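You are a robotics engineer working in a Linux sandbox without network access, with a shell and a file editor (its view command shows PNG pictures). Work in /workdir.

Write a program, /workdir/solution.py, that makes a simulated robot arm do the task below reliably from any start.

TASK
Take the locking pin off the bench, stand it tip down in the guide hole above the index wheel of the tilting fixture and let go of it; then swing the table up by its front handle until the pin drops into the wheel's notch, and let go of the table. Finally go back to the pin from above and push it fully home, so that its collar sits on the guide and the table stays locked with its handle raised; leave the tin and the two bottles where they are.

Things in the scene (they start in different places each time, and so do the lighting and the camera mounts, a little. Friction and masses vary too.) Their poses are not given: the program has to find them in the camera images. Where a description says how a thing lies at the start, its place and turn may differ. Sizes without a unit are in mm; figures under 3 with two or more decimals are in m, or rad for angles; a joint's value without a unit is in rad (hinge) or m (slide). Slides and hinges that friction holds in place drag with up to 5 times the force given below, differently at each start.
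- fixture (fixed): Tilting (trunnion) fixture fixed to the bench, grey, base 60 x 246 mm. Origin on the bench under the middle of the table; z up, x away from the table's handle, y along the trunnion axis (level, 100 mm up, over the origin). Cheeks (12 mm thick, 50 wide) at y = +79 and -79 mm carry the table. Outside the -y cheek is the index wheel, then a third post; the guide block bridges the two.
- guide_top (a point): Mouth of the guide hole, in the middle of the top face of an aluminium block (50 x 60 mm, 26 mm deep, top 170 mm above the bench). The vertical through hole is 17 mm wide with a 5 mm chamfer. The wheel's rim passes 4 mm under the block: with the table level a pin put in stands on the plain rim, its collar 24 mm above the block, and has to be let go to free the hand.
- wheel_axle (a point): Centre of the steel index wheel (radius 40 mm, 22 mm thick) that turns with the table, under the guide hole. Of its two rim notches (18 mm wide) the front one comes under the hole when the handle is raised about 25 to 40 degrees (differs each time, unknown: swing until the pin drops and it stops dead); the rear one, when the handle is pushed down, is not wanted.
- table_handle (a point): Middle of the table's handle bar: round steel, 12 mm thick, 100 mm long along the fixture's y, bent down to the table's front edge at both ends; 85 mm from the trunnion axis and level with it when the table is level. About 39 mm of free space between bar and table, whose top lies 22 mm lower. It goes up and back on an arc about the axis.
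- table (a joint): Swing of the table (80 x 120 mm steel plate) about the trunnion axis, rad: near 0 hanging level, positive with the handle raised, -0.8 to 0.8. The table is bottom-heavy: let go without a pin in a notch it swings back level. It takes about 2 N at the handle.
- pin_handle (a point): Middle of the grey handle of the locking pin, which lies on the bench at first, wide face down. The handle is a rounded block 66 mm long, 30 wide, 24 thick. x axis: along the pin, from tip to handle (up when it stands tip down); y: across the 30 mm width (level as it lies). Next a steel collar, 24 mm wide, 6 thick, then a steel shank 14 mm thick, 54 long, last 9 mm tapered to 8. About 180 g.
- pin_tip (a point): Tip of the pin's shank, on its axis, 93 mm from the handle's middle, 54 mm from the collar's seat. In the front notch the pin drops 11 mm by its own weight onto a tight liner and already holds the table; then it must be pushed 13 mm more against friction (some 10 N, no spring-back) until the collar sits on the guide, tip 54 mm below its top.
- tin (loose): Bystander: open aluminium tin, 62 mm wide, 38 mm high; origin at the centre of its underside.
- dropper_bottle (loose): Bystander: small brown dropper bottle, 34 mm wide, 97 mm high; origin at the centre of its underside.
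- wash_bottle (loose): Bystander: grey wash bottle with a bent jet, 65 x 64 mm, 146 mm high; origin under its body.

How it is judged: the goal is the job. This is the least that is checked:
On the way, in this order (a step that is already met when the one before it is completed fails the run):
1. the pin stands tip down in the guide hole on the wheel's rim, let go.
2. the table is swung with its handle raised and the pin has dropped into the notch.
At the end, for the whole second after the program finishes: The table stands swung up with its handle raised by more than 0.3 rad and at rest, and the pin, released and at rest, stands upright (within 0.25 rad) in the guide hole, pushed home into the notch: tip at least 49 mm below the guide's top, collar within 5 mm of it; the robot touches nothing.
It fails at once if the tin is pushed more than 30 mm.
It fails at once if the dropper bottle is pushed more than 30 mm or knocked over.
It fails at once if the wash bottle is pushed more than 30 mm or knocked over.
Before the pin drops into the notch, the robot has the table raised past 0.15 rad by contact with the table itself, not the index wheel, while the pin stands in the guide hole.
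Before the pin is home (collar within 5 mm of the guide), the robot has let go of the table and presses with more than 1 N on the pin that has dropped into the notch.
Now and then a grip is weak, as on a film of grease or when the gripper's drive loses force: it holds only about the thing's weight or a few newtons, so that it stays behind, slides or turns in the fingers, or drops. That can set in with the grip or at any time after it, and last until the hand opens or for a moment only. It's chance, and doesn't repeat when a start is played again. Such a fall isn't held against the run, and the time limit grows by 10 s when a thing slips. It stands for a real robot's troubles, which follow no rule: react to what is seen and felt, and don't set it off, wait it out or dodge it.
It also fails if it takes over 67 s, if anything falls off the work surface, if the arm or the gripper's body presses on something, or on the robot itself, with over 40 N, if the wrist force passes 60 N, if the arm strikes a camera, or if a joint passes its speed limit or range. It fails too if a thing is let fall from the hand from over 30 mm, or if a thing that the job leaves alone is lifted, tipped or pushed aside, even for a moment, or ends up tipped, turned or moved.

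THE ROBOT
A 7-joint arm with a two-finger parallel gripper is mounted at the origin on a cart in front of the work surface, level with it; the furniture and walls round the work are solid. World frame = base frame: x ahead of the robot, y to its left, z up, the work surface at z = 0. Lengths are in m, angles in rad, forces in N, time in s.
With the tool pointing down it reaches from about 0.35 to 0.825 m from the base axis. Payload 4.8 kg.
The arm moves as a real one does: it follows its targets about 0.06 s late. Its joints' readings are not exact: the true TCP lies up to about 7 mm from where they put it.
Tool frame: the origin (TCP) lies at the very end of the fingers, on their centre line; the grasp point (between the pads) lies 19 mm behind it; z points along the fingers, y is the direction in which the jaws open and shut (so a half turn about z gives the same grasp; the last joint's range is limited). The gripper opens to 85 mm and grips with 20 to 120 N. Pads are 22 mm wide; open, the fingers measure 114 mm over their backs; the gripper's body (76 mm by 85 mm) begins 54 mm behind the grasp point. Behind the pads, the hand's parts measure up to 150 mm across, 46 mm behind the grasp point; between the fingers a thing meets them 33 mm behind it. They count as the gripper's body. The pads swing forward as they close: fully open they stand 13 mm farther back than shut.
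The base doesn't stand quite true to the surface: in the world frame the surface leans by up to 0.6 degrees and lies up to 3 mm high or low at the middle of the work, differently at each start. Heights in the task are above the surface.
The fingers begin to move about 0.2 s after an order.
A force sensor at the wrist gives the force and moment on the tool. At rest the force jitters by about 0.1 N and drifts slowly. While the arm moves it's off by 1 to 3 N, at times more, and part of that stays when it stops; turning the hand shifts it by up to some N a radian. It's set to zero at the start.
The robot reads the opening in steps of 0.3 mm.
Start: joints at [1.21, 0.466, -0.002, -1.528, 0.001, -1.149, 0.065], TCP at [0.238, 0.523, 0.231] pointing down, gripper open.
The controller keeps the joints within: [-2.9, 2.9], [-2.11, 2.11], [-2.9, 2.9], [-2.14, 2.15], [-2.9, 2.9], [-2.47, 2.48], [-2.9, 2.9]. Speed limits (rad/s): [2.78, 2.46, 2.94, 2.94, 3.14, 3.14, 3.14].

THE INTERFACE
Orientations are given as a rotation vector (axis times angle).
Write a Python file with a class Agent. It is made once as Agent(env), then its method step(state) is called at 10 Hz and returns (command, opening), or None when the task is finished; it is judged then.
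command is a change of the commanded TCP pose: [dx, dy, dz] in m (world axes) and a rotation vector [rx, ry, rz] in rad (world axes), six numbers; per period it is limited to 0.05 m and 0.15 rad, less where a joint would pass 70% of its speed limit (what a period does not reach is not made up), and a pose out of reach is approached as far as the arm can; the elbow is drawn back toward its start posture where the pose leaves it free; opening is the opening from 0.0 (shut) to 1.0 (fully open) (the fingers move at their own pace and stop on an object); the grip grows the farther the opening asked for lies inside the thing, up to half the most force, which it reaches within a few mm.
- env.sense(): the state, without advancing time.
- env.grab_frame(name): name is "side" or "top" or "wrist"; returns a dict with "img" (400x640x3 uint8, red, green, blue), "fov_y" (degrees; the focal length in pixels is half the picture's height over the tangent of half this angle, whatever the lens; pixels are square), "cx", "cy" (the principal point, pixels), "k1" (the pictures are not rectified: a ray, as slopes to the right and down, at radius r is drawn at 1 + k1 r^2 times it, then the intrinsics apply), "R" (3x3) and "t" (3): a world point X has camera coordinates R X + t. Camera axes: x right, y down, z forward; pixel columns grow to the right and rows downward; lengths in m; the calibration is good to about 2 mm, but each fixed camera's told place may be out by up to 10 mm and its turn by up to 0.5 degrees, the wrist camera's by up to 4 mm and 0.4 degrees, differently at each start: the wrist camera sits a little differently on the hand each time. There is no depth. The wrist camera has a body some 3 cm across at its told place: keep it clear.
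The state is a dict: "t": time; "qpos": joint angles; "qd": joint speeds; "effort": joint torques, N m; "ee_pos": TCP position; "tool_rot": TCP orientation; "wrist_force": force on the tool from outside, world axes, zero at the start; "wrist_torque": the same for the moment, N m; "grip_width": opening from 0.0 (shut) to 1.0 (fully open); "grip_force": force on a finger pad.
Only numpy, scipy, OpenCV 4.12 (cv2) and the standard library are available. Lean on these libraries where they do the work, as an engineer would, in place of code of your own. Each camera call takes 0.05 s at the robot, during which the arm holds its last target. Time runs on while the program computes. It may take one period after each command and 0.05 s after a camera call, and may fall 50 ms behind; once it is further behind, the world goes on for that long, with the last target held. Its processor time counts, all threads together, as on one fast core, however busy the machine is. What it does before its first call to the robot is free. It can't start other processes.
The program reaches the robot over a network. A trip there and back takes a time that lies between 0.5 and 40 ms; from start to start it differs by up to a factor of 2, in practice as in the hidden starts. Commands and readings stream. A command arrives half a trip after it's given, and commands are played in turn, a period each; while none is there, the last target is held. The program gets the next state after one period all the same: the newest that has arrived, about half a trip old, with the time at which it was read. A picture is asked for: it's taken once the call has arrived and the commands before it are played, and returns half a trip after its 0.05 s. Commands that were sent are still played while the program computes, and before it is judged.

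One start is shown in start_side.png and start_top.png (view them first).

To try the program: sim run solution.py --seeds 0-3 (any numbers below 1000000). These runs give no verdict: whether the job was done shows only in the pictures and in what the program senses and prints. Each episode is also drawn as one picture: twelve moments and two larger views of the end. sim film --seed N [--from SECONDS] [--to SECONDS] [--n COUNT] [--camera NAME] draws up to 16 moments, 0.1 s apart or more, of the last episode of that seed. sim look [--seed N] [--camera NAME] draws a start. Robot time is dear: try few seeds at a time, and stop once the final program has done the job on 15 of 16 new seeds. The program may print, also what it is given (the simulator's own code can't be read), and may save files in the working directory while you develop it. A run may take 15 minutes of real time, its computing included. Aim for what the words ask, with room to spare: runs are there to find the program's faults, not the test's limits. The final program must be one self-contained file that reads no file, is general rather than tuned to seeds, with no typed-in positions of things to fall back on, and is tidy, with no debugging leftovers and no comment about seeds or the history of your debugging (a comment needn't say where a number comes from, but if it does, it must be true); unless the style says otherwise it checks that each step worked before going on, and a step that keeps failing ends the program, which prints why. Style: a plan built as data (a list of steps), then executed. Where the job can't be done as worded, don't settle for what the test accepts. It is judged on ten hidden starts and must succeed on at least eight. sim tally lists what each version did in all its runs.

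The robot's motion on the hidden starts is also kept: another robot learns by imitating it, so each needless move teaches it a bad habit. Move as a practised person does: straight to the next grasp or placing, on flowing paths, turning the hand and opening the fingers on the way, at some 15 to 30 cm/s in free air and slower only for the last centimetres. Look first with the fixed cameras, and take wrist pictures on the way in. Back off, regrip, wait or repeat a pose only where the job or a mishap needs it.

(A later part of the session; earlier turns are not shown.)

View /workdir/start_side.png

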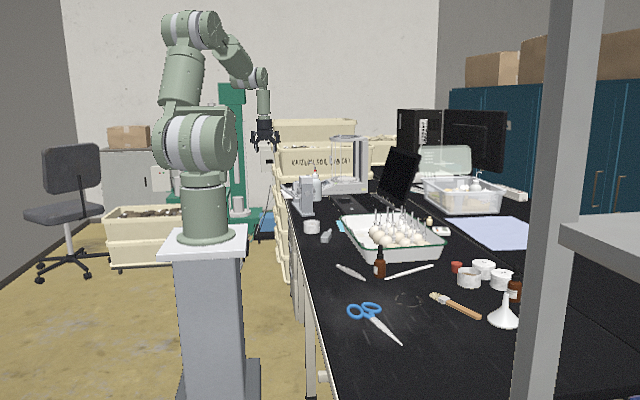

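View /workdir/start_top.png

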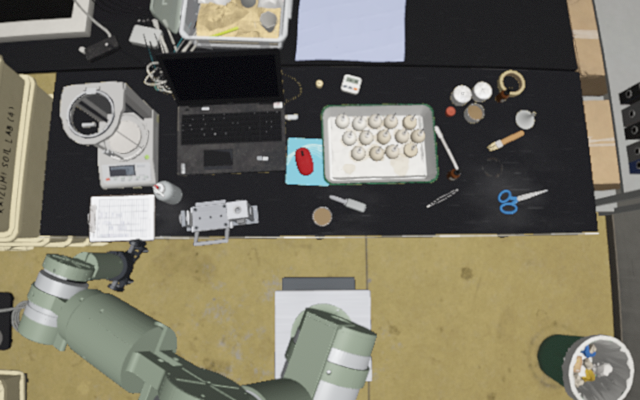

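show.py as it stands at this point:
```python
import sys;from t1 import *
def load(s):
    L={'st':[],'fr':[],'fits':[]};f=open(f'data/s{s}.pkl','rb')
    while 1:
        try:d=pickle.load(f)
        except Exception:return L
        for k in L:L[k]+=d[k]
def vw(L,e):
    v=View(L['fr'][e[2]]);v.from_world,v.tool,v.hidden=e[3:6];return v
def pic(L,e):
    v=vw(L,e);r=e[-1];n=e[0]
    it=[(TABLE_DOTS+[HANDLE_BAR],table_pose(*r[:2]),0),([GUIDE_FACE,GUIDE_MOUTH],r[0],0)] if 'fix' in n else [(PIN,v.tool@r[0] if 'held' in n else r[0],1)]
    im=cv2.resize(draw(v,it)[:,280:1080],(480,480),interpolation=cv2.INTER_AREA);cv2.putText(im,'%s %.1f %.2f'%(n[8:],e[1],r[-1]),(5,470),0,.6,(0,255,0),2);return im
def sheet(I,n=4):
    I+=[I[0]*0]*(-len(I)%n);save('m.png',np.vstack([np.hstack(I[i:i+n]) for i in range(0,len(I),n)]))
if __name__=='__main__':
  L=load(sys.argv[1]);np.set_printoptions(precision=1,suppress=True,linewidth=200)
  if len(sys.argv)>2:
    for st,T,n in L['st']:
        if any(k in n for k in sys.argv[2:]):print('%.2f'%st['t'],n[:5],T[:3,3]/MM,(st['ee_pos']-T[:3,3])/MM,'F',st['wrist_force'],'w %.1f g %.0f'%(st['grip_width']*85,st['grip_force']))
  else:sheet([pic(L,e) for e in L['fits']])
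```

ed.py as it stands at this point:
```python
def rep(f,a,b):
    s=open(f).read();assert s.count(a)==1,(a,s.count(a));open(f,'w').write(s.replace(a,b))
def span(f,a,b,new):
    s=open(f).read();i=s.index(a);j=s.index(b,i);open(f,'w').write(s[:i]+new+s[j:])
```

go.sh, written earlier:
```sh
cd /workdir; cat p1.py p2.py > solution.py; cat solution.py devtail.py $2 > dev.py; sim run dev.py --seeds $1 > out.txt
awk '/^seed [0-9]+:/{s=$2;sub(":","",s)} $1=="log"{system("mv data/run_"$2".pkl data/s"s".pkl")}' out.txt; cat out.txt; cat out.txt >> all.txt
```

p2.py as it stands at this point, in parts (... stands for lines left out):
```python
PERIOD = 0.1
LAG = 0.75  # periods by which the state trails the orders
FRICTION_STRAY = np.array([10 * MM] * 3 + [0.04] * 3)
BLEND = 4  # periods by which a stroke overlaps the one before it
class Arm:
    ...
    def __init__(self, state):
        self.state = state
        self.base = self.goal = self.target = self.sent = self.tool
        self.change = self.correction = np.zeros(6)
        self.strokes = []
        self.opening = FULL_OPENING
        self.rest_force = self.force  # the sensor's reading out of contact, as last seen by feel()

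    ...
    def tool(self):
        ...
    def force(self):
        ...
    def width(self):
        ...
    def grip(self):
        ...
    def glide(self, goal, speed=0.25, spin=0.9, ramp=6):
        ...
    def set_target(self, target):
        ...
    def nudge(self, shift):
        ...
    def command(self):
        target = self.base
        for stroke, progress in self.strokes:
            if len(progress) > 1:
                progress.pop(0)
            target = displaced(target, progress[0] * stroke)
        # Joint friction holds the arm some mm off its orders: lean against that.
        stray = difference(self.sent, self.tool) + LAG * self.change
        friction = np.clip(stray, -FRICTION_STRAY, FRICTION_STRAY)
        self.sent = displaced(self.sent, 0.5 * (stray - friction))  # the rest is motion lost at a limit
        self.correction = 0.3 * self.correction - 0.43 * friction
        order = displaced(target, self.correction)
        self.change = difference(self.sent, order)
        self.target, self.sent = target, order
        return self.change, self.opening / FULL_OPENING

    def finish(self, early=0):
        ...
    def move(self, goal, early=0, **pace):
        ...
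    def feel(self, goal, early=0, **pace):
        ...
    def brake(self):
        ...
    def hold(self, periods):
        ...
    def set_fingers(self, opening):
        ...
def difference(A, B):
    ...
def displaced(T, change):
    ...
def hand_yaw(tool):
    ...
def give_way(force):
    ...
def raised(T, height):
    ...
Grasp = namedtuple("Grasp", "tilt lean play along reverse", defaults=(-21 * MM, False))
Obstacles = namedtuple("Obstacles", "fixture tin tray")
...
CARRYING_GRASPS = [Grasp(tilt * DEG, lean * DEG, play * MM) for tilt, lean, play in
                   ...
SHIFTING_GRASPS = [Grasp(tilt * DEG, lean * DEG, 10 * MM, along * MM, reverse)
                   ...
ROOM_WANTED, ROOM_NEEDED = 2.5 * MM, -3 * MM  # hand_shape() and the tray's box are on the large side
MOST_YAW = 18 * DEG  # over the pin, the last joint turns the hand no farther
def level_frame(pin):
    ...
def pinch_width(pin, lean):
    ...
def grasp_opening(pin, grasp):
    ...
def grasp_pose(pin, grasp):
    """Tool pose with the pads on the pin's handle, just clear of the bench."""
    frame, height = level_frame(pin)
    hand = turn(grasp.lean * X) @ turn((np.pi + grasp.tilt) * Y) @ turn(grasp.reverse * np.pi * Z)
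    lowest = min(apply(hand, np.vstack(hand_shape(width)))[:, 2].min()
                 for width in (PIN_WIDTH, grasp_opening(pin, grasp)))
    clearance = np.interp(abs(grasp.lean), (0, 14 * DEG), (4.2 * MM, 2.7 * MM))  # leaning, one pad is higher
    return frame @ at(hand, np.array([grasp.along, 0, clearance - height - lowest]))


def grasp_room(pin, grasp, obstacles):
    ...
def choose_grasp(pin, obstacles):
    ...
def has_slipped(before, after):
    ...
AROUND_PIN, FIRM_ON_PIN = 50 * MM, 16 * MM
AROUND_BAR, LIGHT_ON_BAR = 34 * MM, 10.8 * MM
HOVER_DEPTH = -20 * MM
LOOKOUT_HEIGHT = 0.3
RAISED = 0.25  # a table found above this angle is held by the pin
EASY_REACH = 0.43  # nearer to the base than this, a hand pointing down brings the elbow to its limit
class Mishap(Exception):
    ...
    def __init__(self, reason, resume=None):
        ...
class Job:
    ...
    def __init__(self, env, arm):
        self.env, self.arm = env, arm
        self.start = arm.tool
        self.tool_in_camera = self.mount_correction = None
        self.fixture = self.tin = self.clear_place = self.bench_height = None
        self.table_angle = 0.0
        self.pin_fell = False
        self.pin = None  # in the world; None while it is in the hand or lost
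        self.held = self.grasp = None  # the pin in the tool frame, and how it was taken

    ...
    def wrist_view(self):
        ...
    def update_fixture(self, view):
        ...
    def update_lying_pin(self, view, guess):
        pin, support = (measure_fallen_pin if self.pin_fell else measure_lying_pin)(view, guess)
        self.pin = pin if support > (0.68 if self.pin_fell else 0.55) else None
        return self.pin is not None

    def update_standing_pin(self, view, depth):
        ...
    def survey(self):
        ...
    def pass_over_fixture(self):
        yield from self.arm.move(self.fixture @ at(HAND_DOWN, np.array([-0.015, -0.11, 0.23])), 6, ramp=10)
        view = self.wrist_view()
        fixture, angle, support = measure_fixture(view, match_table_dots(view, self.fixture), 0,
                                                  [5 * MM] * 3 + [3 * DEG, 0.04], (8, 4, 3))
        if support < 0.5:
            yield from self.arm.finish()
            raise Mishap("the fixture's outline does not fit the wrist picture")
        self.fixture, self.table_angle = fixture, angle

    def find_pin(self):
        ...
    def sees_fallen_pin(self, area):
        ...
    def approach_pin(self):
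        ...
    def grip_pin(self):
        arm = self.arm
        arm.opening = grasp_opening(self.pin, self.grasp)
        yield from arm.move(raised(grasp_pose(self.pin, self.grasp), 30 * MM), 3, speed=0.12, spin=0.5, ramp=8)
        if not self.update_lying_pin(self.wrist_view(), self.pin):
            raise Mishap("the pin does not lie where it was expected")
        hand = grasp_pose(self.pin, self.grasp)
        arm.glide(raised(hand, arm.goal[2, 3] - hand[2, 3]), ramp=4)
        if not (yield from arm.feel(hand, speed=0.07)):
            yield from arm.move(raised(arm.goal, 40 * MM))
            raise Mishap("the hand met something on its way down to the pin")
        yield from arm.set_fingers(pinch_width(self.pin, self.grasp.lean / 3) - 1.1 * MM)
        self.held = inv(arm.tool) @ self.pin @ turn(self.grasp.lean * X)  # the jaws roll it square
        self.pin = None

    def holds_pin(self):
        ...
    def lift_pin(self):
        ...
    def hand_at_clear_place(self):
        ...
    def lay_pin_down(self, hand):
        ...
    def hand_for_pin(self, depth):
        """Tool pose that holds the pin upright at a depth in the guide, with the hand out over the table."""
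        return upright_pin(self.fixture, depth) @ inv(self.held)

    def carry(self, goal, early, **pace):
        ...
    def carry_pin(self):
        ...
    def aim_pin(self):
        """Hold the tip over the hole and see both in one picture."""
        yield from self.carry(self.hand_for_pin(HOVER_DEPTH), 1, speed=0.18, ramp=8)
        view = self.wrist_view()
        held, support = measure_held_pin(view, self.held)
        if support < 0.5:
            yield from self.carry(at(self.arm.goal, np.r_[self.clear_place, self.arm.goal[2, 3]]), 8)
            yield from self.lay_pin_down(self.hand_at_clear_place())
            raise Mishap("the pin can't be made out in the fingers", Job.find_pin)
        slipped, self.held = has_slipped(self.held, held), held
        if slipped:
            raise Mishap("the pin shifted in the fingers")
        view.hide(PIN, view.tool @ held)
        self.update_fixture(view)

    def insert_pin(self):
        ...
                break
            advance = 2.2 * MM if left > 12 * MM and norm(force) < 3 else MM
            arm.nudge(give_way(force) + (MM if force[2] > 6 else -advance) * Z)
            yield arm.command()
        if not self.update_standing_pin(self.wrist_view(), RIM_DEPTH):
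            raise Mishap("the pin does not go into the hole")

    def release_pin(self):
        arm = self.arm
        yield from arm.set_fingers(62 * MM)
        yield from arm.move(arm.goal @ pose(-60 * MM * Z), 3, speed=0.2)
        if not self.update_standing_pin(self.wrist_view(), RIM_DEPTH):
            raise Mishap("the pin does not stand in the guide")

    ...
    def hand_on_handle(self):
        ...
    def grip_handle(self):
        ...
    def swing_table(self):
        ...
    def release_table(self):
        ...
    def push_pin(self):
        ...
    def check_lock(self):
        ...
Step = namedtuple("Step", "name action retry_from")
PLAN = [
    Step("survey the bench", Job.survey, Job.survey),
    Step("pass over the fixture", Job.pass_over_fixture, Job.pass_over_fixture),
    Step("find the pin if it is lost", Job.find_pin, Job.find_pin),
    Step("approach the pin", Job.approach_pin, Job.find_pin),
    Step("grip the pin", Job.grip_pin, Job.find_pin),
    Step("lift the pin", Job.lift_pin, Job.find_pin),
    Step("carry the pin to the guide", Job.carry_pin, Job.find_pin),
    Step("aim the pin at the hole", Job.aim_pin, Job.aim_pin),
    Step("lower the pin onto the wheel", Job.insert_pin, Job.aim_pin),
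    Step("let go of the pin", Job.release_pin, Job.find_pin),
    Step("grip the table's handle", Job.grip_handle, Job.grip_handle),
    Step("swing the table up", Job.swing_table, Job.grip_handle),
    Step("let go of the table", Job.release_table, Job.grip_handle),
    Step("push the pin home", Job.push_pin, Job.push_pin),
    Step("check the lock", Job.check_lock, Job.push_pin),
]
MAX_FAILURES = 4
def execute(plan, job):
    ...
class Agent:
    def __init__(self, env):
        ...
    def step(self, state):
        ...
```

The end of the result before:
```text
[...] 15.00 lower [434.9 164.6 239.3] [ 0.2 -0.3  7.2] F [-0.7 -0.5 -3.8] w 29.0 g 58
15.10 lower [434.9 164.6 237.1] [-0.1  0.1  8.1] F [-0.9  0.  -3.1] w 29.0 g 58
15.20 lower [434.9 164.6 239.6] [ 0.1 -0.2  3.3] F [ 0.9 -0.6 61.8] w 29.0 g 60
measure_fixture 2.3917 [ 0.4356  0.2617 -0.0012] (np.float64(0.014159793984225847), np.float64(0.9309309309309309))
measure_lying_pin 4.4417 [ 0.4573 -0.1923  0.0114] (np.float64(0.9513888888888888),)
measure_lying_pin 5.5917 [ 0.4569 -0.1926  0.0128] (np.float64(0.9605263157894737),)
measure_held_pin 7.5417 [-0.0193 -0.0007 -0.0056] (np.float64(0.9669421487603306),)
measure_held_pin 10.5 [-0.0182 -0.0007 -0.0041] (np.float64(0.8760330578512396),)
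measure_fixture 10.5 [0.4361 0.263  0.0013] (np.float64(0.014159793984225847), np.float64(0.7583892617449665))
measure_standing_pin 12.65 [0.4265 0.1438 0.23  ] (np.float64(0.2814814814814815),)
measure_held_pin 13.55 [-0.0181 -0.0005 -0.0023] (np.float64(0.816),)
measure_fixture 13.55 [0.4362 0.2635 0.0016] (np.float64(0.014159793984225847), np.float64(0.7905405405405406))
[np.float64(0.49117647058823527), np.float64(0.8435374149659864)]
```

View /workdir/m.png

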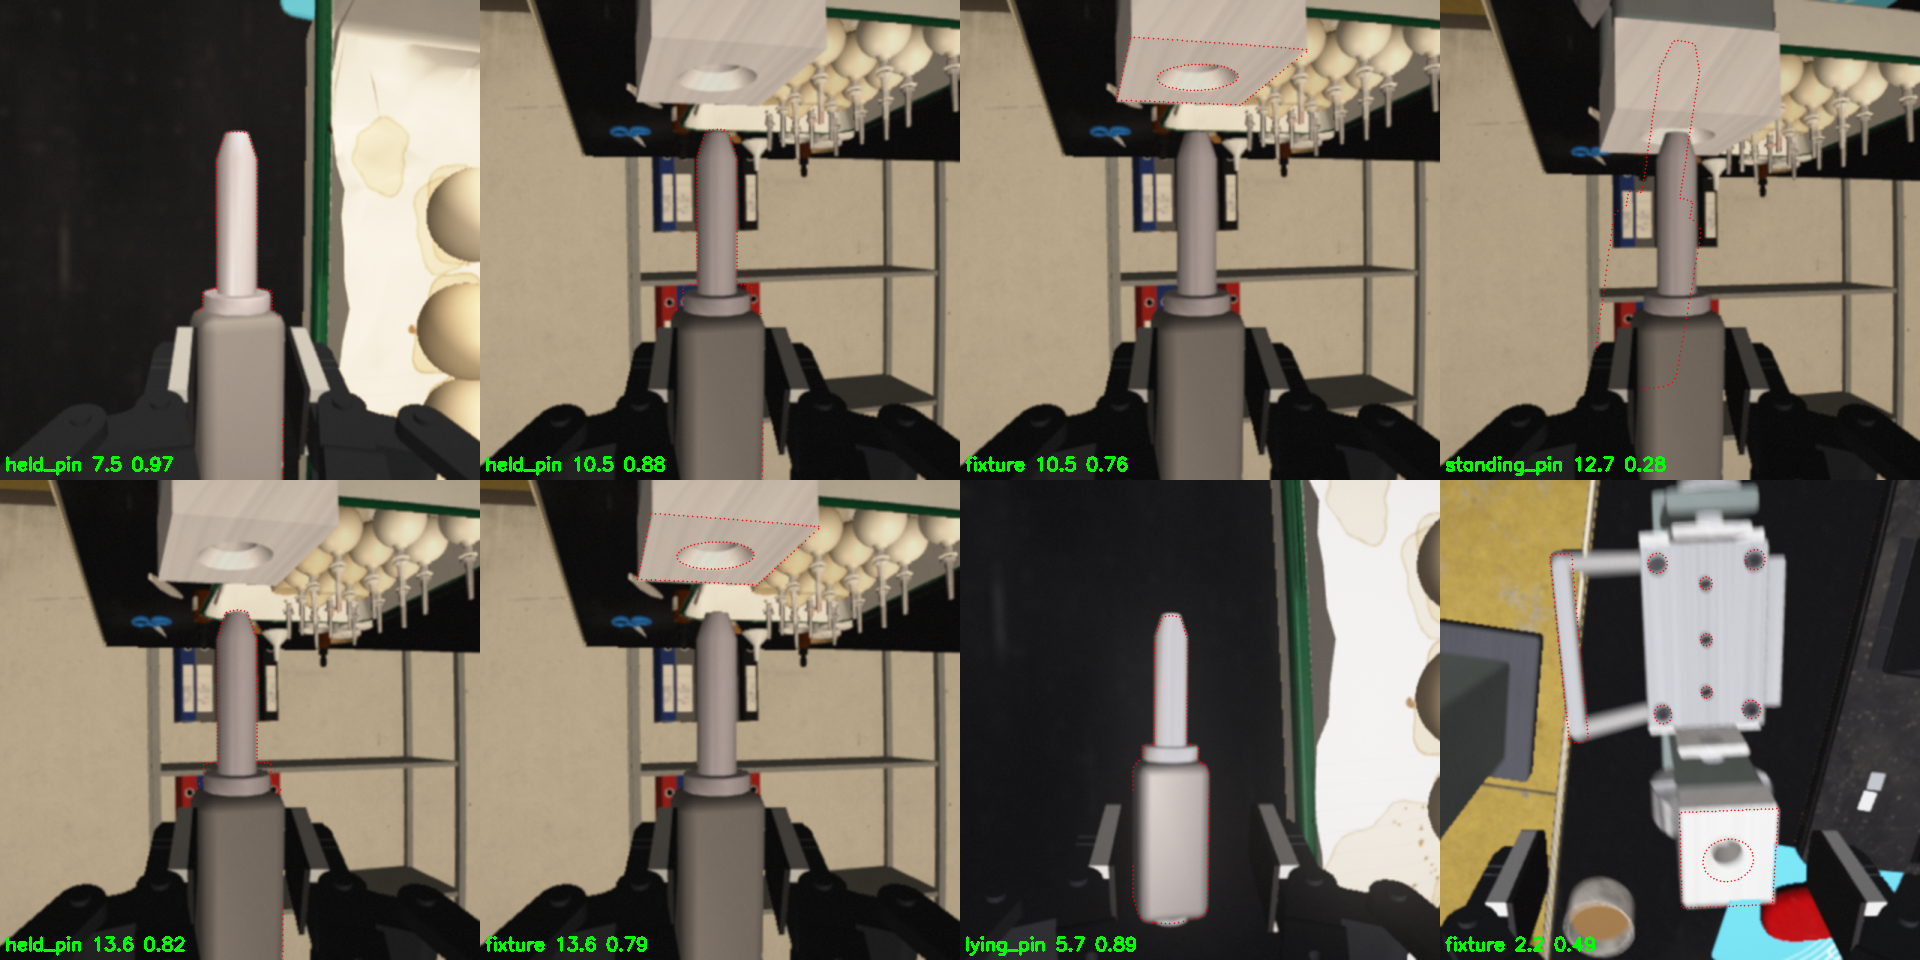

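```bash
cd /workdir; cp data/s23.pkl keep/s23b.pkl; python3 - <<'E'
from show import *
def an(s,name,t0,ts,pt):
    L=load(s);S=[a for a,_,n in L['st'] if name in n];r=min(S,key=lambda a:abs(a['t']-t0))
    for a in S:
        F=a['wrist_force']-r['wrist_force'];M=a['wrist_torque']-r['wrist_torque']
        if F[2]>7 and a['t']>t0:
            T=pose(a['ee_pos'],a['tool_rot']);print(round(a['t'],1),F.round(1),M.round(3),'arm',(np.cross(F,M)/(F@F)/MM).round(1),'z',T[:3,2].round(2),'tip',((apply(T@L['fits'][3][-1][0],PIN_TIP)-T[:3,3])/MM).round(1),'guide',((apply(L['fits'][5][-1][0],GUIDE)-T[:3,3])/MM).round(1))
an(23,'lower',11.05,0,0)
E
python3 - <<'E'
from ed import *
rep('p2.py',"        self.correction = 0.3 * self.correction - 0.43 * friction\n","        self.correction = GAIN[0] * self.correction - GAIN[1] * friction - GAIN[2] * (friction - self.friction)\n        self.friction = friction\n")
rep('p2.py',"self.change = self.correction = ","self.change = self.correction = self.friction = ")
E
cat > st.py <<'E'
from show import *
for s in sys.argv[1:]:
    S=load(s)['st'];e=[]
    for (a,Ta,_),(b,Tb,_),(c,Tc,n) in zip(S,S[1:],S[2:]):
        if 'grip' in n:e.append((c['ee_pos']-Tb[:3,3]+.75*(Tb-Ta)[:3,3])/MM)
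    e=np.array(e[11:]);print(s,'rms',np.sqrt((e**2).mean(0)).round(1),'z',e[:,2].round(1))
E
for g in 0,0,0 0.8,0.13,0 0,0.45,0.4; do cat > f.py <<E
GAIN=($g)
del PLAN[5:]
_gp=grasp_pose
def grasp_pose(p,g):return raised(_gp(p,g),.006)
CARRYING_GRASPS[1:4]=[]
E
echo $g; bash go.sh 1,15 f.py >/dev/null; python3 st.py 1 15; done
```

```text
11.2 [0.8 0.1 8.2] [-1.398 -0.309  0.054] arm [  37.6 -170.5   -1. ] z [ 0.17 -0.94 -0.31] tip [ -1.4   1.8 -72.9] guide [ -0.2  -2.3 -72.3]
11.3 [ 0.7 -0.7 30.6] [-5.5   -1.054  0.123] arm [  34.3 -179.7   -4.9] z [ 0.16 -0.94 -0.31] tip [ -1.4   1.6 -72.9] guide [ -0.3  -2.  -71.4]
11.4 [-1.  -0.4 12. ] [-2.156 -0.148 -0.308] arm [  13.1 -180.2   -4.7] z [ 0.16 -0.94 -0.31] tip [ -1.3   1.6 -72.9] guide [ -0.8  -2.  -71.8]
11.6 [ 1.  -0.2  7.1] [-1.171 -0.265  0.093] arm [  36.1 -163.4  -10.1] z [ 0.16 -0.94 -0.31] tip [ -1.5   1.6 -72.9] guide [ -0.8  -1.7 -72. ]
12.2 [ 2.1 -0.5 51.5] [-9.175 -1.932  0.338] arm [  37.4 -178.1   -3.3] z [ 0.16 -0.94 -0.31] tip [ -1.1   1.8 -72.9] guide [ -0.4  -1.7 -71.3]
12.2 [ 3.2 -0.  59.5] [-10.334  -2.282   0.553] arm [  38.3 -173.8   -2.2] z [ 0.16 -0.94 -0.3 ] tip [ -1.1   1.3 -72.9] guide [ -0.7   0.2 -70.7]
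12.3 [ 1.4 -0.1 48.1] [-8.331 -1.635  0.191] arm [  34.  -173.2   -1.4] z [ 0.16 -0.94 -0.3 ] tip [ -1.1   1.3 -72.9] guide [ -1.    0.1 -70.9]
12.4 [ 0.1 -0.6 34. ] [-5.919 -1.04  -0.028] arm [  30.6 -173.9   -2.9] z [ 0.16 -0.94 -0.3 ] tip [ -1.3   1.4 -72.9] guide [ -1.1  -1.2 -71.2]
12.6 [ 1.3 -0.1  7.7] [-1.313 -0.33   0.13 ] arm [  41.3 -168.    -9.7] z [ 0.17 -0.94 -0.31] tip [ -1.5   1.7 -72.9] guide [ -0.8  -2.4 -72. ]
14.3 [ 0.7  0.4 14.1] [-2.496 -0.432  0.01 ] arm [  30.5 -176.1    3.8] z [ 0.16 -0.93 -0.34] tip [ -1.9   3.8 -72.8] guide [  0.3  -5.  -72.3]
14.4 [ 0.3  0.4 24.8] [-4.294 -0.78   0.025] arm [  31.5 -173.2    2.4] z [ 0.16 -0.93 -0.33] tip [ -1.8   3.7 -72.8] guide [  0.2  -4.4 -72. ]
14.5 [ 0.3  0.4 24.1] [-4.192 -0.756  0.015] arm [  31.4 -174.1    2.3] z [ 0.16 -0.93 -0.33] tip [ -1.8   3.7 -72.8] guide [  0.2  -4.4 -72. ]
15.2 [ 2.  -0.8 65.7] [-11.649  -2.32    0.297] arm [  35.3 -177.4   -3.1] z [ 0.16 -0.93 -0.34] tip [ -1.4   3.8 -72.8] guide [  0.3  -4.4 -71.5]
0,0,0
1 rms [1.4 1.1 1.5] z [-1.4  0.8  2.2  2.3  1.4 -0.3 -1.7 -1.9 -1.4 -1.6 -1.3 -0.4]
15 rms [1.6 1.9 2. ] z [ 1.   0.7  0.7  0.7  3.   4.1  2.2 -1.  -2.6 -2.  -1.8 -1.4]
0.8,0.13,0
1 rms [1.4 1.  1.7] z [-1.1  1.1  2.5  2.6  1.5 -0.7 -2.3 -2.4 -1.8 -1.6 -0.5  0.8]
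15 rms [1.6 2.  2.3] z [ 1.2  0.6  0.4  0.2  2.5  3.9  1.8 -1.9 -3.9 -3.3 -2.5 -0.9]
0,0.45,0.4
1 rms [1.2 0.9 1.4] z [-0.9  1.6  2.9  1.6 -0.8 -2.2 -1.4  0.1  0.5  0.3 -0.2 -0.8]
15 rms [1.5 1.3 1.8] z [-1.8  0.6  1.7  1.5  2.6  1.7 -1.4 -3.4 -2.3 -0.5  0.5  0.9]
```

```bash
cd /workdir; python3 - <<'E'
from ed import *
span('p2.py',"        # Joint friction holds","        return self.change",'''        # Joint friction keeps the arm some mm off its orders; more than that is motion lost at a limit.
        stray = difference(self.target, self.tool) + LAG * self.change
        lost = stray - np.clip(stray, -FRICTION_STRAY, FRICTION_STRAY)
        self.change = difference(self.target, target) - 0.4 * lost
        self.target = target
''')
rep('p2.py',"self.change = self.correction = self.friction = ","self.change = ")
rep('p2.py',"self.target = self.sent = self.tool","self.target = self.tool")
rep('p2.py',"30 * MM), 3, speed=0.12, spin=0.5, ramp=8)","28 * MM), 5, speed=0.12, spin=0.5, ramp=10)")
rep('p2.py',"arm.feel(hand, speed=0.07)","arm.feel(hand, 1, speed=0.04)")
rep('p2.py',"(4.2 * MM, 2.7 * MM)","(4.4 * MM, 3.3 * MM)")
rep('p2.py',"""        if support < 0.5:
            yield from self.arm.finish()""","""        if support < 0.4:
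            yield from self.arm.finish()""")
rep('p2.py',"else 0.55) else None","else 0.5) else None")
span('p2.py',"        slipped, self.held = ","    def release_pin",'''        if has_slipped(self.held, held):
            self.held = held
            raise Mishap("the pin shifted in the fingers")
        # Against this cluttered background the pin's distance is unsure: take only its shift across the view.
        sight = apply(held, PIN_TIP) - inv(self.tool_in_camera)[:3, 3]
        shift = apply(held, PIN_TIP) - apply(self.held, PIN_TIP)
        self.held = pose(shift - sight * (shift @ sight) / (sight @ sight)) @ self.held
        view.hide(PIN, view.tool @ held)
        self.update_fixture(view)

    def insert_pin(self):
        """Lower the pin to the wheel's rim, letting the hole steer it."""
        arm = self.arm
        yield from self.carry(self.hand_for_pin(-5 * MM), 2, speed=0.05, ramp=4)
        rest, on_rim = arm.force, self.hand_for_pin(RIM_DEPTH)[2, 3]
        for _ in range(50):
            force, left = arm.force - rest, arm.tool[2, 3] - on_rim
            if left < 3.5 * MM or force[2] > 7:
                break
            running_free = 8 * MM < left < 24 * MM and norm(force) < 3
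            arm.nudge(give_way(force * (1, 1, 0)) - (2.2 if running_free else 1.4) * MM * Z)
            yield arm.command()
        if force[2] > 7:
            arm.set_target(raised(arm.target, 4 * MM))
            yield arm.command()
        if left > 12 * MM and not self.update_standing_pin(self.wrist_view(), RIM_DEPTH):
            self.aim_offset = -self.aim_offset - 5 * MM * (self.aim_offset >= 0)  # -5, +5, -10 mm
            raise Mishap("the tip missed the hole")

''')
rep('p2.py',"return upright_pin(self.fixture, depth) @ inv(self.held)","return upright_pin(self.fixture, depth) @ pose(self.aim_offset * Z) @ inv(self.held)")
rep('p2.py',"        self.pin_fell = False\n","        self.pin_fell = False\n        self.aim_offset = 0.0  # toward the camera, the direction in which the tip is seen least well\n")
rep('p2.py',"square\n        self.pin = None\n","square\n        self.pin, self.aim_offset = None, 0.0\n")
rep('devtail.py',"if v>8","if v>7")
E
bash go.sh 0,15,18,23,1,14 | grep -v 'drawn\|fixture\|lying'; python3 st.py 15 18 1 | cut -c1-130; python3 show.py 23 lower
```

```text
seed 0: ran (27.43 s, 0.51 s of it while the program computed)
  peaks (forces smoothed over 0.04 s; joint_speed as a share of its limit): {'wrist_N': 43.69, 'joint_speed': 0.5}
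  printed:
    log 0
      grasp (array([ 20.,  12.,  10., -21.,   0.]), 'room 2.6') d=35
      7.8 held_pin [-19.8  -0.5  -8.4] [-93.7   1.4 -34.9] [0.95]
      10.7 held_pin [-19.1  -0.5  -7.6] [-93.2   1.4 -36.3] [0.875]
      14.1 standing_pin [376.8 191.3 235.3] [-10.4  -7.3  99.2] [0.793]
    swing 0.62 [ 2.1  2.4  3.4  4.   2.7  3.1  3.5  3.2  3.   5.   4.3  4.   2.1  2.7  4.1  4.3  4.2  4.2  4.   4.5  4.6  6.1  7.2 10.8]
      21.9 standing_pin [392.1 194.9 220.3] [13.1 -2.9 99.1] [0.84]
    push -0.5 [ 0.  -0.7 -0.3 -0.2 -0.1 -0.2  2.7  8.4  8.4  8.7  8.9  8.6  8.8  8.9  9.   9.3  9.4  9.7  9.5  9.7  9.5  9.6  9.6  9.6 12.2 18.1]
      26.0 standing_pin [390.1 195.1 209.7] [13.4 -4.7 99. ] [0.958]
    done: the pin is home and the table is locked at 0.40 rad
    maxF {'grip the pin': 24, 'lift the pin': 28, 'aim the pin at the hole': 7, 'lower the pin onto the wheel': 7, "grip the table's handle": 35, 'swing the table up': 41, 'let go of the table': 15, 'push the pin home': 21}
seed 15: ran (27.26 s, 0.42 s of it while the program computed)
  peaks (forces smoothed over 0.04 s; joint_speed as a share of its limit): {'wrist_N': 47.46, 'joint_speed': 0.52}
  printed:
    log 1
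      grasp (array([ 15.,  14.,   9., -21.,   0.]), 'room 1.1') d=34
      8.0 held_pin [-19.7  -0.3 -10.1] [-95.9   1.  -28.3] [0.918]
      11.0 held_pin [-19.2  -0.5 -11.4] [-95.6   0.9 -29.4] [0.908]
      14.4 standing_pin [394.5 170.4 231.1] [-4.5 -1.7 99.9] [0.783]
    swing 0.61 [2.6 3.  3.2 3.4 3.7 4.1 2.9 4.  4.3 4.9 4.7 5.  2.4 2.2 3.9 5.  4.7 3.9 4.1 4.7 5.2 5.9 8.7]
      21.8 standing_pin [405.1 167.4 220.1] [10.1 -3.3 99.4] [0.877]
    push -0.2 [ 0.  -0.8  0.1  0.3  0.1  0.   4.2  8.3  8.5  8.6  9.   9.2  9.1  9.1  9.3  9.4  9.6  9.4  9.4  9.2  9.1  9.2  9.1  9.8 15.5]
      25.8 standing_pin [403.4 166.6 204. ] [12.4 -5.9 99.1] [0.914]
    done: the pin is home and the table is locked at 0.45 rad
    maxF {'grip the pin': 39, 'lift the pin': 40, "grip the table's handle": 43, 'swing the table up': 44, 'let go of the table': 12, 'push the pin home': 16}
seed 18: ran (27.44 s, 0.6 s of it while the program computed)
  peaks (forces smoothed over 0.04 s; joint_speed as a share of its limit): {'wrist_N': 30.79, 'joint_speed': 0.46}
  printed:
    log 3
      grasp (array([ 15.,  14.,   9., -21.,   0.]), 'room 0.4') d=30
      7.8 held_pin [-19.8  -0.4  -8.1] [-96.1   1.1 -27.6] [0.966]
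      10.8 held_pin [-19.5  -0.4  -8.8] [-96.    1.  -27.8] [0.924]
      14.2 standing_pin [455.  197.1 234. ] [ 3.2 -0.4 99.9] [0.746]
    swing 0.56 [ 2.8  1.8  2.2  3.   3.1  3.2  3.6  1.3  3.9  3.6  4.7  4.   3.8  4.6  4.3  3.3  4.2  3.9  6.1  7.2 10. ]
      21.8 standing_pin [459.4 194.5 219.8] [11.6 -1.2 99.3] [0.882]
    push -0.2 [ 0.  -0.5 -0.1 -0.1  0.1 -0.4  3.1  8.   8.4  8.7  8.9  8.8  8.7  8.5  8.8  9.3  9.4  9.5  9.2  9.8  9.8 10.  10.3 10.1 10.4 11.3 15.9]
      26.0 standing_pin [457.3 193.7 207.4] [12.4 -5.  99.1] [0.932]
    done: the pin is home and the table is locked at 0.36 rad
    maxF {'lift the pin': 31, "grip the table's handle": 26, 'swing the table up': 24, 'let go of the table': 15, 'push the pin home': 18}
seed 23: ran (26.81 s, 0.38 s of it while the program computed)
  peaks (forces smoothed over 0.04 s; joint_speed as a share of its limit): {'wrist_N': 33.07, 'joint_speed': 0.51}
  printed:
    log 2
      grasp (array([ 15.,  14.,   9., -21.,   0.]), 'room 4.6') d=41
      7.8 held_pin [-20.2  -0.4  -7.2] [-96.    0.9 -27.9] [0.967]
      10.7 held_pin [-19.9  -0.7  -8. ] [-95.6   0.4 -29.4] [0.917]
      14.0 standing_pin [427.5 160.6 234. ] [-10.5   0.1  99.4] [0.775]
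    swing 0.67 [ 1.8  1.5  2.3  3.8  1.7  3.3  3.   3.1  3.5  4.5  4.1  4.1  2.7  2.7  2.1  3.1  4.1  3.9  4.4  4.1  3.6  4.2  4.6  4.8  5.4  8.1 11.6]
      21.9 standing_pin [443.3 157.6 219.6] [11.9 -0.8 99.3] [0.829]
    push 1.6 [ 0.  -0.2 -0.2 -0.1  6.   8.3  8.5  8.5  8.5  8.5  8.3  8.5  8.7  8.7  9.3  9.3  9.2  9.   9.  13.9]
      25.4 standing_pin [441.9 157.3 206.6] [13.3 -3.2 99.1] [0.849]
    done: the pin is home and the table is locked at 0.44 rad
    maxF {'lift the pin': 30, "grip the table's handle": 19, 'swing the table up': 30, 'let go of the table': 14, 'push the pin home': 17}
seed 1: ran (27.82 s, 0.38 s of it while the program computed)
  peaks (forces smoothed over 0.04 s; joint_speed as a share of its limit): {'wrist_N': 29.54, 'joint_speed': 0.44}
  printed:
    log 4
      grasp (array([ 30.,   0.,  20., -21.,   0.]), 'room 35.8') d=77
      8.0 held_pin [-17.1   0.3 -13. ] [-87.8   0.8 -47.9] [0.991]
      10.9 held_pin [-17.1   0.  -13.3] [-87.9   0.4 -47.7] [0.9]
      14.3 standing_pin [488.8 156.9 230.4] [-12.2  -7.   99. ] [0.823]
    swing 0.69 [ 3.5  3.4  3.7  4.2  4.1  4.2  4.1  3.9  4.4  4.7  4.4  3.7  3.3  3.9  4.1  2.8  2.1  4.   4.4  4.4  4.2  4.7  4.4  4.6  5.6  5.5  8.  11.3]
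      22.0 standing_pin [507.1 163.6 215. ] [14.4  1.6 98.9] [0.808]
    push -1.3 [ 0.  -0.7 -0.1 -0.5 -0.3 -0.2  0.5  2.2  6.4 10.3 11.1 11.3 11.8 12.2 13.1 13.4 13.6 14.2 14.8 15.1 15.  15.8 15.6 16.  16.1 16.2 16.1 18.4 24.4]
      26.4 standing_pin [505.1 163.  204.7] [15.2 -1.3 98.8] [0.958]
    done: the pin is home and the table is locked at 0.52 rad
    maxF {'lift the pin': 20, "grip the table's handle": 26, 'swing the table up': 26, 'let go of the table': 15, 'push the pin home': 27}
seed 14: ran (27.48 s, 0.36 s of it while the program computed)
  peaks (forces smoothed over 0.04 s; joint_speed as a share of its limit): {'wrist_N': 27.48, 'joint_speed': 0.43}
  printed:
    log 5
      grasp (array([ 20.,  12.,  10., -21.,   0.]), 'room 5.3') d=39
      8.0 held_pin [-20.5  -0.3  -8.8] [-93.6   1.2 -35.2] [0.898]
      11.1 held_pin [-20.   -0.2  -8. ] [-93.5   1.5 -35.4] [0.9]
      14.3 standing_pin [496.3 178.6 231. ] [ 3.1  2.7 99.9] [0.845]
    swing 0.64 [ 3.6  2.8  2.7  3.7  4.8  4.2  3.9  4.1  4.7  5.4  4.2  4.1  4.7  2.   3.1  4.2  4.9  5.1  3.9  4.9  4.6  5.1  5.3  6.   7.6 10.9]
      22.2 standing_pin [501.8 175.4 215.9] [12.5  1.  99.2] [0.867]
    push 0.0 [ 0.  -0.2  0.1  0.2  0.6  6.1 10.4 10.9 11.2 11.6 11.6 11.8 11.8 12.5 13.2 13.5 14.  14.3 14.  14.5 14.8 14.8 14.7 20. ]
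      26.1 standing_pin [499.9 174.3 204.6] [13.7 -3.7 99. ] [0.944]
    done: the pin is home and the table is locked at 0.44 rad
    maxF {'grip the pin': 24, 'lift the pin': 28, "grip the table's handle": 23, 'swing the table up': 24, 'let go of the table': 13, 'push the pin home': 22}
6 run
15 rms [1.  4.2 2.3] z [-0.1 -0.1  0.2 -0.4  0.4  2.7  3.8  2.6  0.5 -0.9 -1.1 -0.4  0.1  0.1  0.1  1.9  0.6  0.3 -1.6 -3.1 -3.5 -
  5.3  5.6  3.2  2.4  2.   0.4 -2.2 -4.  -3.7 -2.3 -2.2 -1.1  0.1]
18 rms [1.  4.  2.5] z [-0.1 -0.1  0.2 -0.3  0.8  3.   3.6  2.  -0.  -1.1 -1.  -0.3  0.3  0.4  2.2  1.2  1.  -1.1 -3.  -4.  -2.4 -
  5.5  5.8  3.1  2.4  2.4  0.8 -2.1 -4.2 -4.1 -2.7 -2.6 -1.3  0.2]
1 rms [1.1 3.8 2.4] z [-2.5 -2.2  0.5  1.3  1.   0.4  0.2  0.2  0.   0.  -0.  -0.   0.1 -0.3 -0.7  0.3  1.4  0.9  0.6  0.3 -0.5 -0
  4.1  3.6  2.6  0.2 -2.7 -4.6 -4.1 -2.5 -2.4 -1.3  0.2]
10.72 lower [435.8 157.7 259.5] [ 1.5 -1.1  3. ] F [-0.9  0.2 -3.7] w 29.6 g 57
10.87 lower [435.8 158.1 256.4] [ 0.6 -0.5  5.3] F [-0.6 -0.6 -3.9] w 29.6 g 57
10.97 lower [435.9 158.7 251.9] [-0.2 -0.9  8.4] F [-0.6 -0.4 -4. ] w 29.6 g 57
11.07 lower [435.9 159.1 247.5] [-0.7 -0.7 10.2] F [-0.9 -0.1 -3.8] w 29.6 g 57
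11.17 lower [435.9 159.3 245.2] [-0.6 -0.2  7.3] F [-0.2 -0.5 -3.7] w 29.6 g 57
11.27 lower [435.9 159.3 243.8] [-0.4 -0.   3.2] F [-0.8  0.3 -3.6] w 29.6 g 57
11.37 lower [435.9 159.3 242.4] [-0.5  0.2  1.4] F [-0.7  0.1 -4.2] w 29.6 g 57
11.47 lower [435.9 159.3 241. ] [-0.5  0.9  1.4] F [-0.3  0.1 -4. ] w 29.6 g 57
11.57 lower [435.9 159.3 239.6] [-0.3  1.2  2.3] F [-0.6 -0.4 -3.8] w 29.6 g 57
11.67 lower [435.9 159.3 238.2] [0.1 1.  3.4] F [-0.4 -0.2 -3.5] w 29.6 g 57
11.77 lower [435.9 159.3 236.8] [0.2 0.7 3.4] F [-0.4 -0.5 -3.4] w 29.6 g 57
11.87 lower [435.9 159.3 235.4] [0.1 0.6 3. ] F [-0.3 -0.2 -3.4] w 29.6 g 57
11.97 lower [435.9 159.3 233.2] [0.1 0.4 3.4] F [-0.8 -0.2 -3.5] w 29.6 g 57
12.07 lower [435.9 159.3 231. ] [0.2 0.4 4. ] F [-0.6 -0.4 -3.6] w 29.6 g 57
12.17 lower [435.9 159.3 228.8] [0.2 0.4 4.2] F [-1.  -0.8 -3.8] w 29.6 g 57
12.27 lower [435.9 159.3 226.6] [0.2 0.3 4.2] F [-0.9 -1.1 -3.1] w 29.6 g 57
12.37 lower [435.9 159.3 224.4] [0.2 0.3 4.1] F [-1.  -1.5 -3.5] w 29.6 g 57
12.47 lower [435.9 159.3 222.2] [0.2 0.3 4. ] F [-0.7 -1.6 -3.3] w 29.6 g 57
12.57 lower [435.9 159.3 220. ] [0.2 0.3 4. ] F [-0.5 -1.6 -3.6] w 29.6 g 57
12.67 lower [435.9 159.3 217.8] [0.2 0.4 4.1] F [-0.6 -2.3 -3.5] w 29.6 g 57
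12.77 lower [435.9 159.3 216.4] [0.2 0.4 3.3] F [-0.9 -2.  -3.1] w 29.6 g 57
12.87 lower [435.9 159.3 215. ] [0.2 0.4 2.7] F [-0.7 -1.8 -3.8] w 29.6 g 57
```

```bash
cd /workdir; for s in 15 0 14; do python3 show.py $s "grip the pin" lift | tail -n 19|head -14; echo; done; for s in 15 1; do python3 show.py $s "handle" swing | tail -n +13 | head -26; echo; done
```

```text
6.06 grip  [ 464.8 -223.8   22. ] [ 0.  -2.1  6.4] F [-1.   0.5  0.4] w 41.5 g 0
6.16 grip  [ 464.8 -223.8   18.2] [0.6 0.4 7.1] F [-0.8  0.3  0.7] w 41.5 g 0
6.26 grip  [ 464.8 -223.8   14.4] [ 2.1 -0.3  9.4] F [-0.2  0.3  1.1] w 41.5 g 0
6.36 grip  [ 464.8 -223.8   10.5] [ 2.8 -1.4 10.6] F [-0.5  0.3  0.8] w 41.5 g 0
6.46 grip  [ 464.8 -223.8    6.9] [ 2.  -1.2  9.1] F [-0.2 -0.5  0.4] w 41.5 g 0
6.56 grip  [ 464.8 -223.8    3.9] [ 0.6 -0.1  6.2] F [-1.3  0.6  0.6] w 41.5 g 0
6.66 grip  [ 464.8 -223.8    2. ] [-0.3  0.7  3.2] F [-0.7 -0.1  0.5] w 41.5 g 0
6.76 grip  [ 464.8 -223.8    1.1] [-0.5  0.9  1.2] F [-1.1  0.1  0.3] w 41.5 g 0
6.86 grip  [ 464.8 -223.8    0.9] [-0.1  0.8  0.5] F [-0.8  0.2  0.4] w 41.5 g 0
6.96 grip  [ 464.8 -223.8    0.9] [0.3 0.8 0.3] F [-0.8  0.4  0.6] w 41.5 g 0
7.06 grip  [ 464.8 -223.8    0.9] [0.5 1.1 0.1] F [-0.9  0.1  0.7] w 41.5 g 0
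7.16 grip  [ 464.8 -223.8    0.9] [0.7 1.3 0.1] F [-8.5 -3.9 37.7] w 31.1 g 48
7.26 lift  [ 464.8 -223.8    1.9] [ 0.8  1.2 -0.8] F [-8.9 -0.8 39.4] w 31.1 g 49
7.36 lift  [ 464.8 -223.8    5.9] [ 0.9  1.2 -4.8] F [-9.1  2.1 39.4] w 31.1 g 49

5.85 grip  [ 460.7 -170.2   30.7] [ 0.  -1.7  6.4] F [-1.1  0.1  1.1] w 42.3 g 0
5.95 grip  [ 460.7 -170.2   26.9] [0.8 0.2 7.9] F [-0.7  0.1  1.5] w 42.3 g 0
6.05 grip  [ 460.7 -170.2   23.1] [2.6 0.5 9.9] F [-1.   0.2  1.6] w 42.3 g 0
6.15 grip  [ 460.7 -170.2   19.3] [2.9 0.2 9.8] F [-1.2  0.2  1.8] w 42.3 g 0
6.25 grip  [ 460.7 -170.2   15.6] [1.6 0.3 7.8] F [-1.6 -0.3  1.5] w 42.3 g 0
6.35 grip  [ 460.7 -170.2   12.7] [0.2 0.7 5.2] F [-1.4 -0.   1.6] w 42.3 g 0
6.45 grip  [ 460.7 -170.2   10.8] [-0.4  0.9  3. ] F [-1.2  0.3  1. ] w 42.3 g 0
6.55 grip  [ 460.7 -170.2    9.9] [-0.4  0.8  1.5] F [-1.5 -0.3  1.1] w 42.3 g 0
6.65 grip  [ 460.7 -170.2    9.7] [-0.1  0.6  0.7] F [-1.   0.1  1.1] w 42.3 g 0
6.75 grip  [ 460.7 -170.2    9.7] [0.2 0.4 0.6] F [-1.   0.2  1.4] w 42.3 g 0
6.85 grip  [ 460.7 -170.2    9.7] [0.3 0.5 0.5] F [-0.9  0.1  1.5] w 42.3 g 0
6.95 grip  [ 460.7 -170.2    9.7] [0.4 0.6 0.5] F [-5.7 -2.  22.7] w 30.8 g 30
7.05 lift  [ 460.7 -170.2   10.6] [ 0.4  0.5 -0.4] F [-6.8 -0.5 27.5] w 30.6 g 35
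7.15 lift  [ 460.7 -170.2   14.6] [ 0.5  0.5 -4.4] F [-7.4 -1.1 26.9] w 30.6 g 35

6.14 grip  [ 458.7 -226.9   28.7] [0.4 0.1 6. ] F [ 0.   0.5 -0.7] w 42.3 g 0
6.24 grip  [ 458.7 -226.9   25.1] [0.9 1.1 7.3] F [ 0.5  0.8 -0.4] w 42.3 g 0
6.34 grip  [ 458.7 -226.9   21.3] [ 2.  -0.5  9.5] F [-0.5  0.2 -0.1] w 42.3 g 0
6.44 grip  [ 458.7 -226.9   17.6] [ 2.3 -1.4 10. ] F [0.6 0.2 0.7] w 42.3 g 0
6.54 grip  [ 458.7 -226.9   14.1] [ 1.4 -0.8  8.2] F [ 0.6  0.3 -0. ] w 42.3 g 0
6.64 grip  [ 458.7 -226.9   11.2] [0.3 0.2 5.5] F [ 0.6  0.4 -0.4] w 42.3 g 0
6.74 grip  [ 458.7 -226.9    9.4] [-0.4  0.8  3. ] F [ 0.3  0.7 -0.1] w 42.3 g 0
6.84 grip  [ 458.7 -226.9    8.5] [-0.4  0.9  1.3] F [ 0.1  0.4 -0.8] w 42.3 g 0
6.94 grip  [ 458.7 -226.9    8.3] [-0.   0.7  0.7] F [ 0.   0.2 -0.3] w 42.3 g 0
7.04 grip  [ 458.7 -226.9    8.3] [0.3 0.7 0.5] F [ 0.2  0.3 -0.1] w 42.3 g 0
7.14 grip  [ 458.7 -226.9    8.3] [0.5 1.  0.3] F [ 0.3  0.3 -0.1] w 42.3 g 0
7.24 grip  [ 458.7 -226.9    8.3] [0.8 1.2 0.3] F [-5.6 -3.2 23.4] w 30.8 g 33
7.34 lift  [ 458.7 -226.9    9.3] [ 0.9  1.1 -0.6] F [-6.8 -0.4 27.1] w 30.6 g 37
7.44 lift  [ 458.7 -226.9   13.3] [ 1.   1.1 -4.6] F [-5.4 -0.7 26.4] w 30.6 g 37

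15.62 grip  [332.3 264.1 153.1] [10.5  1.1 15.6] F [-0.7  1.3 -0.3] w 33.9 g 0
15.72 grip  [326.8 267.7 146.1] [ 9.8  1.8 15.1] F [-0.3  0.  -0.5] w 33.9 g 0
15.82 grip  [322.4 270.7 140.4] [ 8.5  2.4 14.1] F [-0.6  1.5  0.3] w 33.9 g 0
15.92 grip  [319.3 272.8 136.4] [ 6.8  2.7 12.6] F [-0.6 -0.9  0.6] w 33.9 g 0
16.02 grip  [317.6 273.9 133.5] [ 4.6  3.6 11.3] F [-1.4 -1.8  0.4] w 33.9 g 0
16.17 grip  [316.8 274.3 129.5] [ 3.2  3.9 11.8] F [-0.6 -0.1  0.4] w 33.9 g 0
16.27 grip  [316.7 274.1 122.8] [ 2.   5.1 12.9] F [0.1 0.5 0. ] w 33.9 g 0
16.37 grip  [316.8 273.7 112.7] [ 0.9  3.5 17.5] F [-0.4  0.6 -0.3] w 33.9 g 0
16.47 grip  [316.8 273.3 101.1] [ 1.2  3.4 21.2] F [0.6 0.5 0. ] w 33.9 g 0
16.57 grip  [316.9 272.8  91. ] [ 1.   2.9 19.2] F [-0.6  1.2  0.1] w 33.9 g 0
16.67 grip  [316.9 272.6  84.5] [-0.2  0.8 11.9] F [-0.9 -0.1  0.2] w 33.9 g 0
16.77 grip  [317.  272.4  81.5] [-1.4 -1.4  3.9] F [-1.5  0.4 -0.7] w 33.9 g 0
16.87 grip  [317.  272.4  82.8] [-1.4 -2.  -2.8] F [-0.4  0.1 -0.6] w 33.9 g 0
16.97 grip  [317.  272.4  84.8] [-0.9 -1.5 -5.3] F [-0.6 -0.3  0. ] w 33.9 g 0
17.07 grip  [317.  272.4  86.8] [-0.4 -0.6 -5.7] F [-0.3  0.1 -0.1] w 33.9 g 0
17.17 grip  [317.  272.4  88.8] [-0.2  0.1 -4.6] F [-0.6  0.5 -0.1] w 20.6 g 0
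17.27 grip  [317.  272.4  90.8] [ 0.1  0.3 -3.4] F [ 36.4 -22.9  -4.7] w 11.2 g 20
17.37 swing [318.5 271.9  92.7] [-1.3  0.7 -3. ] F [ 41.  -14.4  -5.9] w 11.2 g 22
17.47 swing [320.2 271.6  94.9] [-2.8  0.9 -3.7] F [42.4 -9.7 -7.4] w 11.2 g 22
17.57 swing [321.3 271.9  97.6] [-3.3  0.4 -4.7] F [15.8  6.8 -5.4] w 11.2 g 20
17.67 swing [322.1 272.3 100.7] [-3.7 -0.2 -5.8] F [ 6.1 11.2 -4.7] w 11.2 g 21
17.77 swing [323.5 272.4 104.2] [-4.7 -0.2 -6.7] F [15.3  2.4 -7. ] w 11.2 g 21
17.87 swing [325.3 272.3 107.8] [-5.8  0.1 -7.3] F [19.9 -2.9 -9.2] w 11.2 g 21
17.97 swing [327.1 272.1 111.5] [-6.6  0.1 -7.6] F [15.9 -1.5 -7.8] w 11.2 g 21
18.07 swing [329.  272.1 115.1] [-7.2  0.2 -7.6] F [12.2 -0.7 -8.6] w 11.2 g 21
18.17 swing [330.8 272.  118.7] [-7.5  0.1 -7.6] F [ 8.7  0.5 -8.3] w 11.2 g 21

15.53 grip  [395.8 230.8 143.2] [13.2  3.4 18.8] F [0.2 3.4 1. ] w 33.9 g 0
15.62 grip  [391.4 232.2 137.9] [10.6  3.7 15.9] F [-0.1  2.4  0.2] w 33.9 g 0
15.72 grip  [388.9 233.  134.2] [ 7.8  4.  13.3] F [ 0.8  2.3 -0.3] w 33.9 g 0
15.88 grip  [387.9 233.3 130.1] [ 5.7  3.2 12.3] F [1.2 1.9 0.5] w 33.9 g 0
15.97 grip  [387.7 233.5 123.5] [ 3.   4.1 13.7] F [1.  1.9 0.4] w 33.9 g 0
16.07 grip  [387.8 233.7 113.9] [ 1.8  2.9 18.2] F [ 0.6  1.3 -0.1] w 33.9 g 0
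16.18 grip  [387.9 234.  102.7] [ 1.5  2.9 21. ] F [0.3 3.2 1.1] w 33.9 g 0
16.27 grip  [387.9 234.1  93.1] [ 0.7  2.5 18.3] F [1.4 3.2 0.3] w 33.9 g 0
16.38 grip  [388.  234.3  86.8] [-0.9  1.2 10.8] F [1.  2.3 0.4] w 33.9 g 0
16.48 grip  [388.  234.3  83.9] [-2.  -0.4  3. ] F [ 0.4  2.4 -1. ] w 33.9 g 0
16.57 grip  [388.  234.3  85.3] [-1.6 -1.6 -3.3] F [ 1.   2.4 -0.4] w 33.9 g 0
16.68 grip  [388.  234.3  87.3] [-0.7 -2.2 -5.5] F [0.9 2.1 0.2] w 33.9 g 0
16.77 grip  [388.  234.3  89.3] [-0.1 -1.9 -5.9] F [1.2 2.1 0.1] w 33.9 g 0
16.88 grip  [388.  234.3  91.3] [-0.4 -1.4 -4.8] F [ 0.9  2.5 -0.1] w 20.6 g 0
16.98 grip  [388.  234.3  93.3] [ 0.6 -0.8 -3.3] F [25.8 -1.7 -2.7] w 11.2 g 19
17.07 swing [389.3 234.3  95.2] [-0.4 -0.8 -2.6] F [25.1  0.9 -5.7] w 11.2 g 20
17.18 swing [390.4 234.6  97.5] [-1.1 -1.1 -3. ] F [18.6  7.2 -5.6] w 11.2 g 20
17.27 swing [391.5 234.8 100.1] [-1.9 -1.1 -4. ] F [16.6  3.6 -6.1] w 11.2 g 20
17.38 swing [392.6 235.  103.2] [-2.7 -1.2 -5.2] F [14.7  2.9 -6.6] w 11.2 g 20
17.48 swing [393.9 235.2 106.6] [-3.4 -1.3 -6.2] F [14.2  2.5 -6.9] w 11.2 g 20
17.57 swing [395.5 235.4 110.3] [-4.1 -1.2 -6.8] F [14.   0.7 -7.4] w 11.2 g 20
17.68 swing [397.4 235.5 113.9] [-4.9 -1.  -6.7] F [17.8 -2.1 -8.8] w 11.2 g 20
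17.77 swing [399.5 235.6 117.4] [-5.6 -0.6 -6.4] F [19.1 -3.5 -9.8] w 11.2 g 20
17.88 swing [401.5 235.9 120.8] [-5.9 -0.5 -6.1] F [13.5 -0.4 -9.3] w 11.2 g 20
17.98 swing [402.9 236.3 123.1] [-5.7 -0.4 -5.2] F [ 7.2  4.2 -8.1] w 11.2 g 21
18.07 swing [403.7 236.6 124.5] [-5.1 -0.3 -3.6] F [ 4.5  4.5 -6.8] w 11.2 g 21
```

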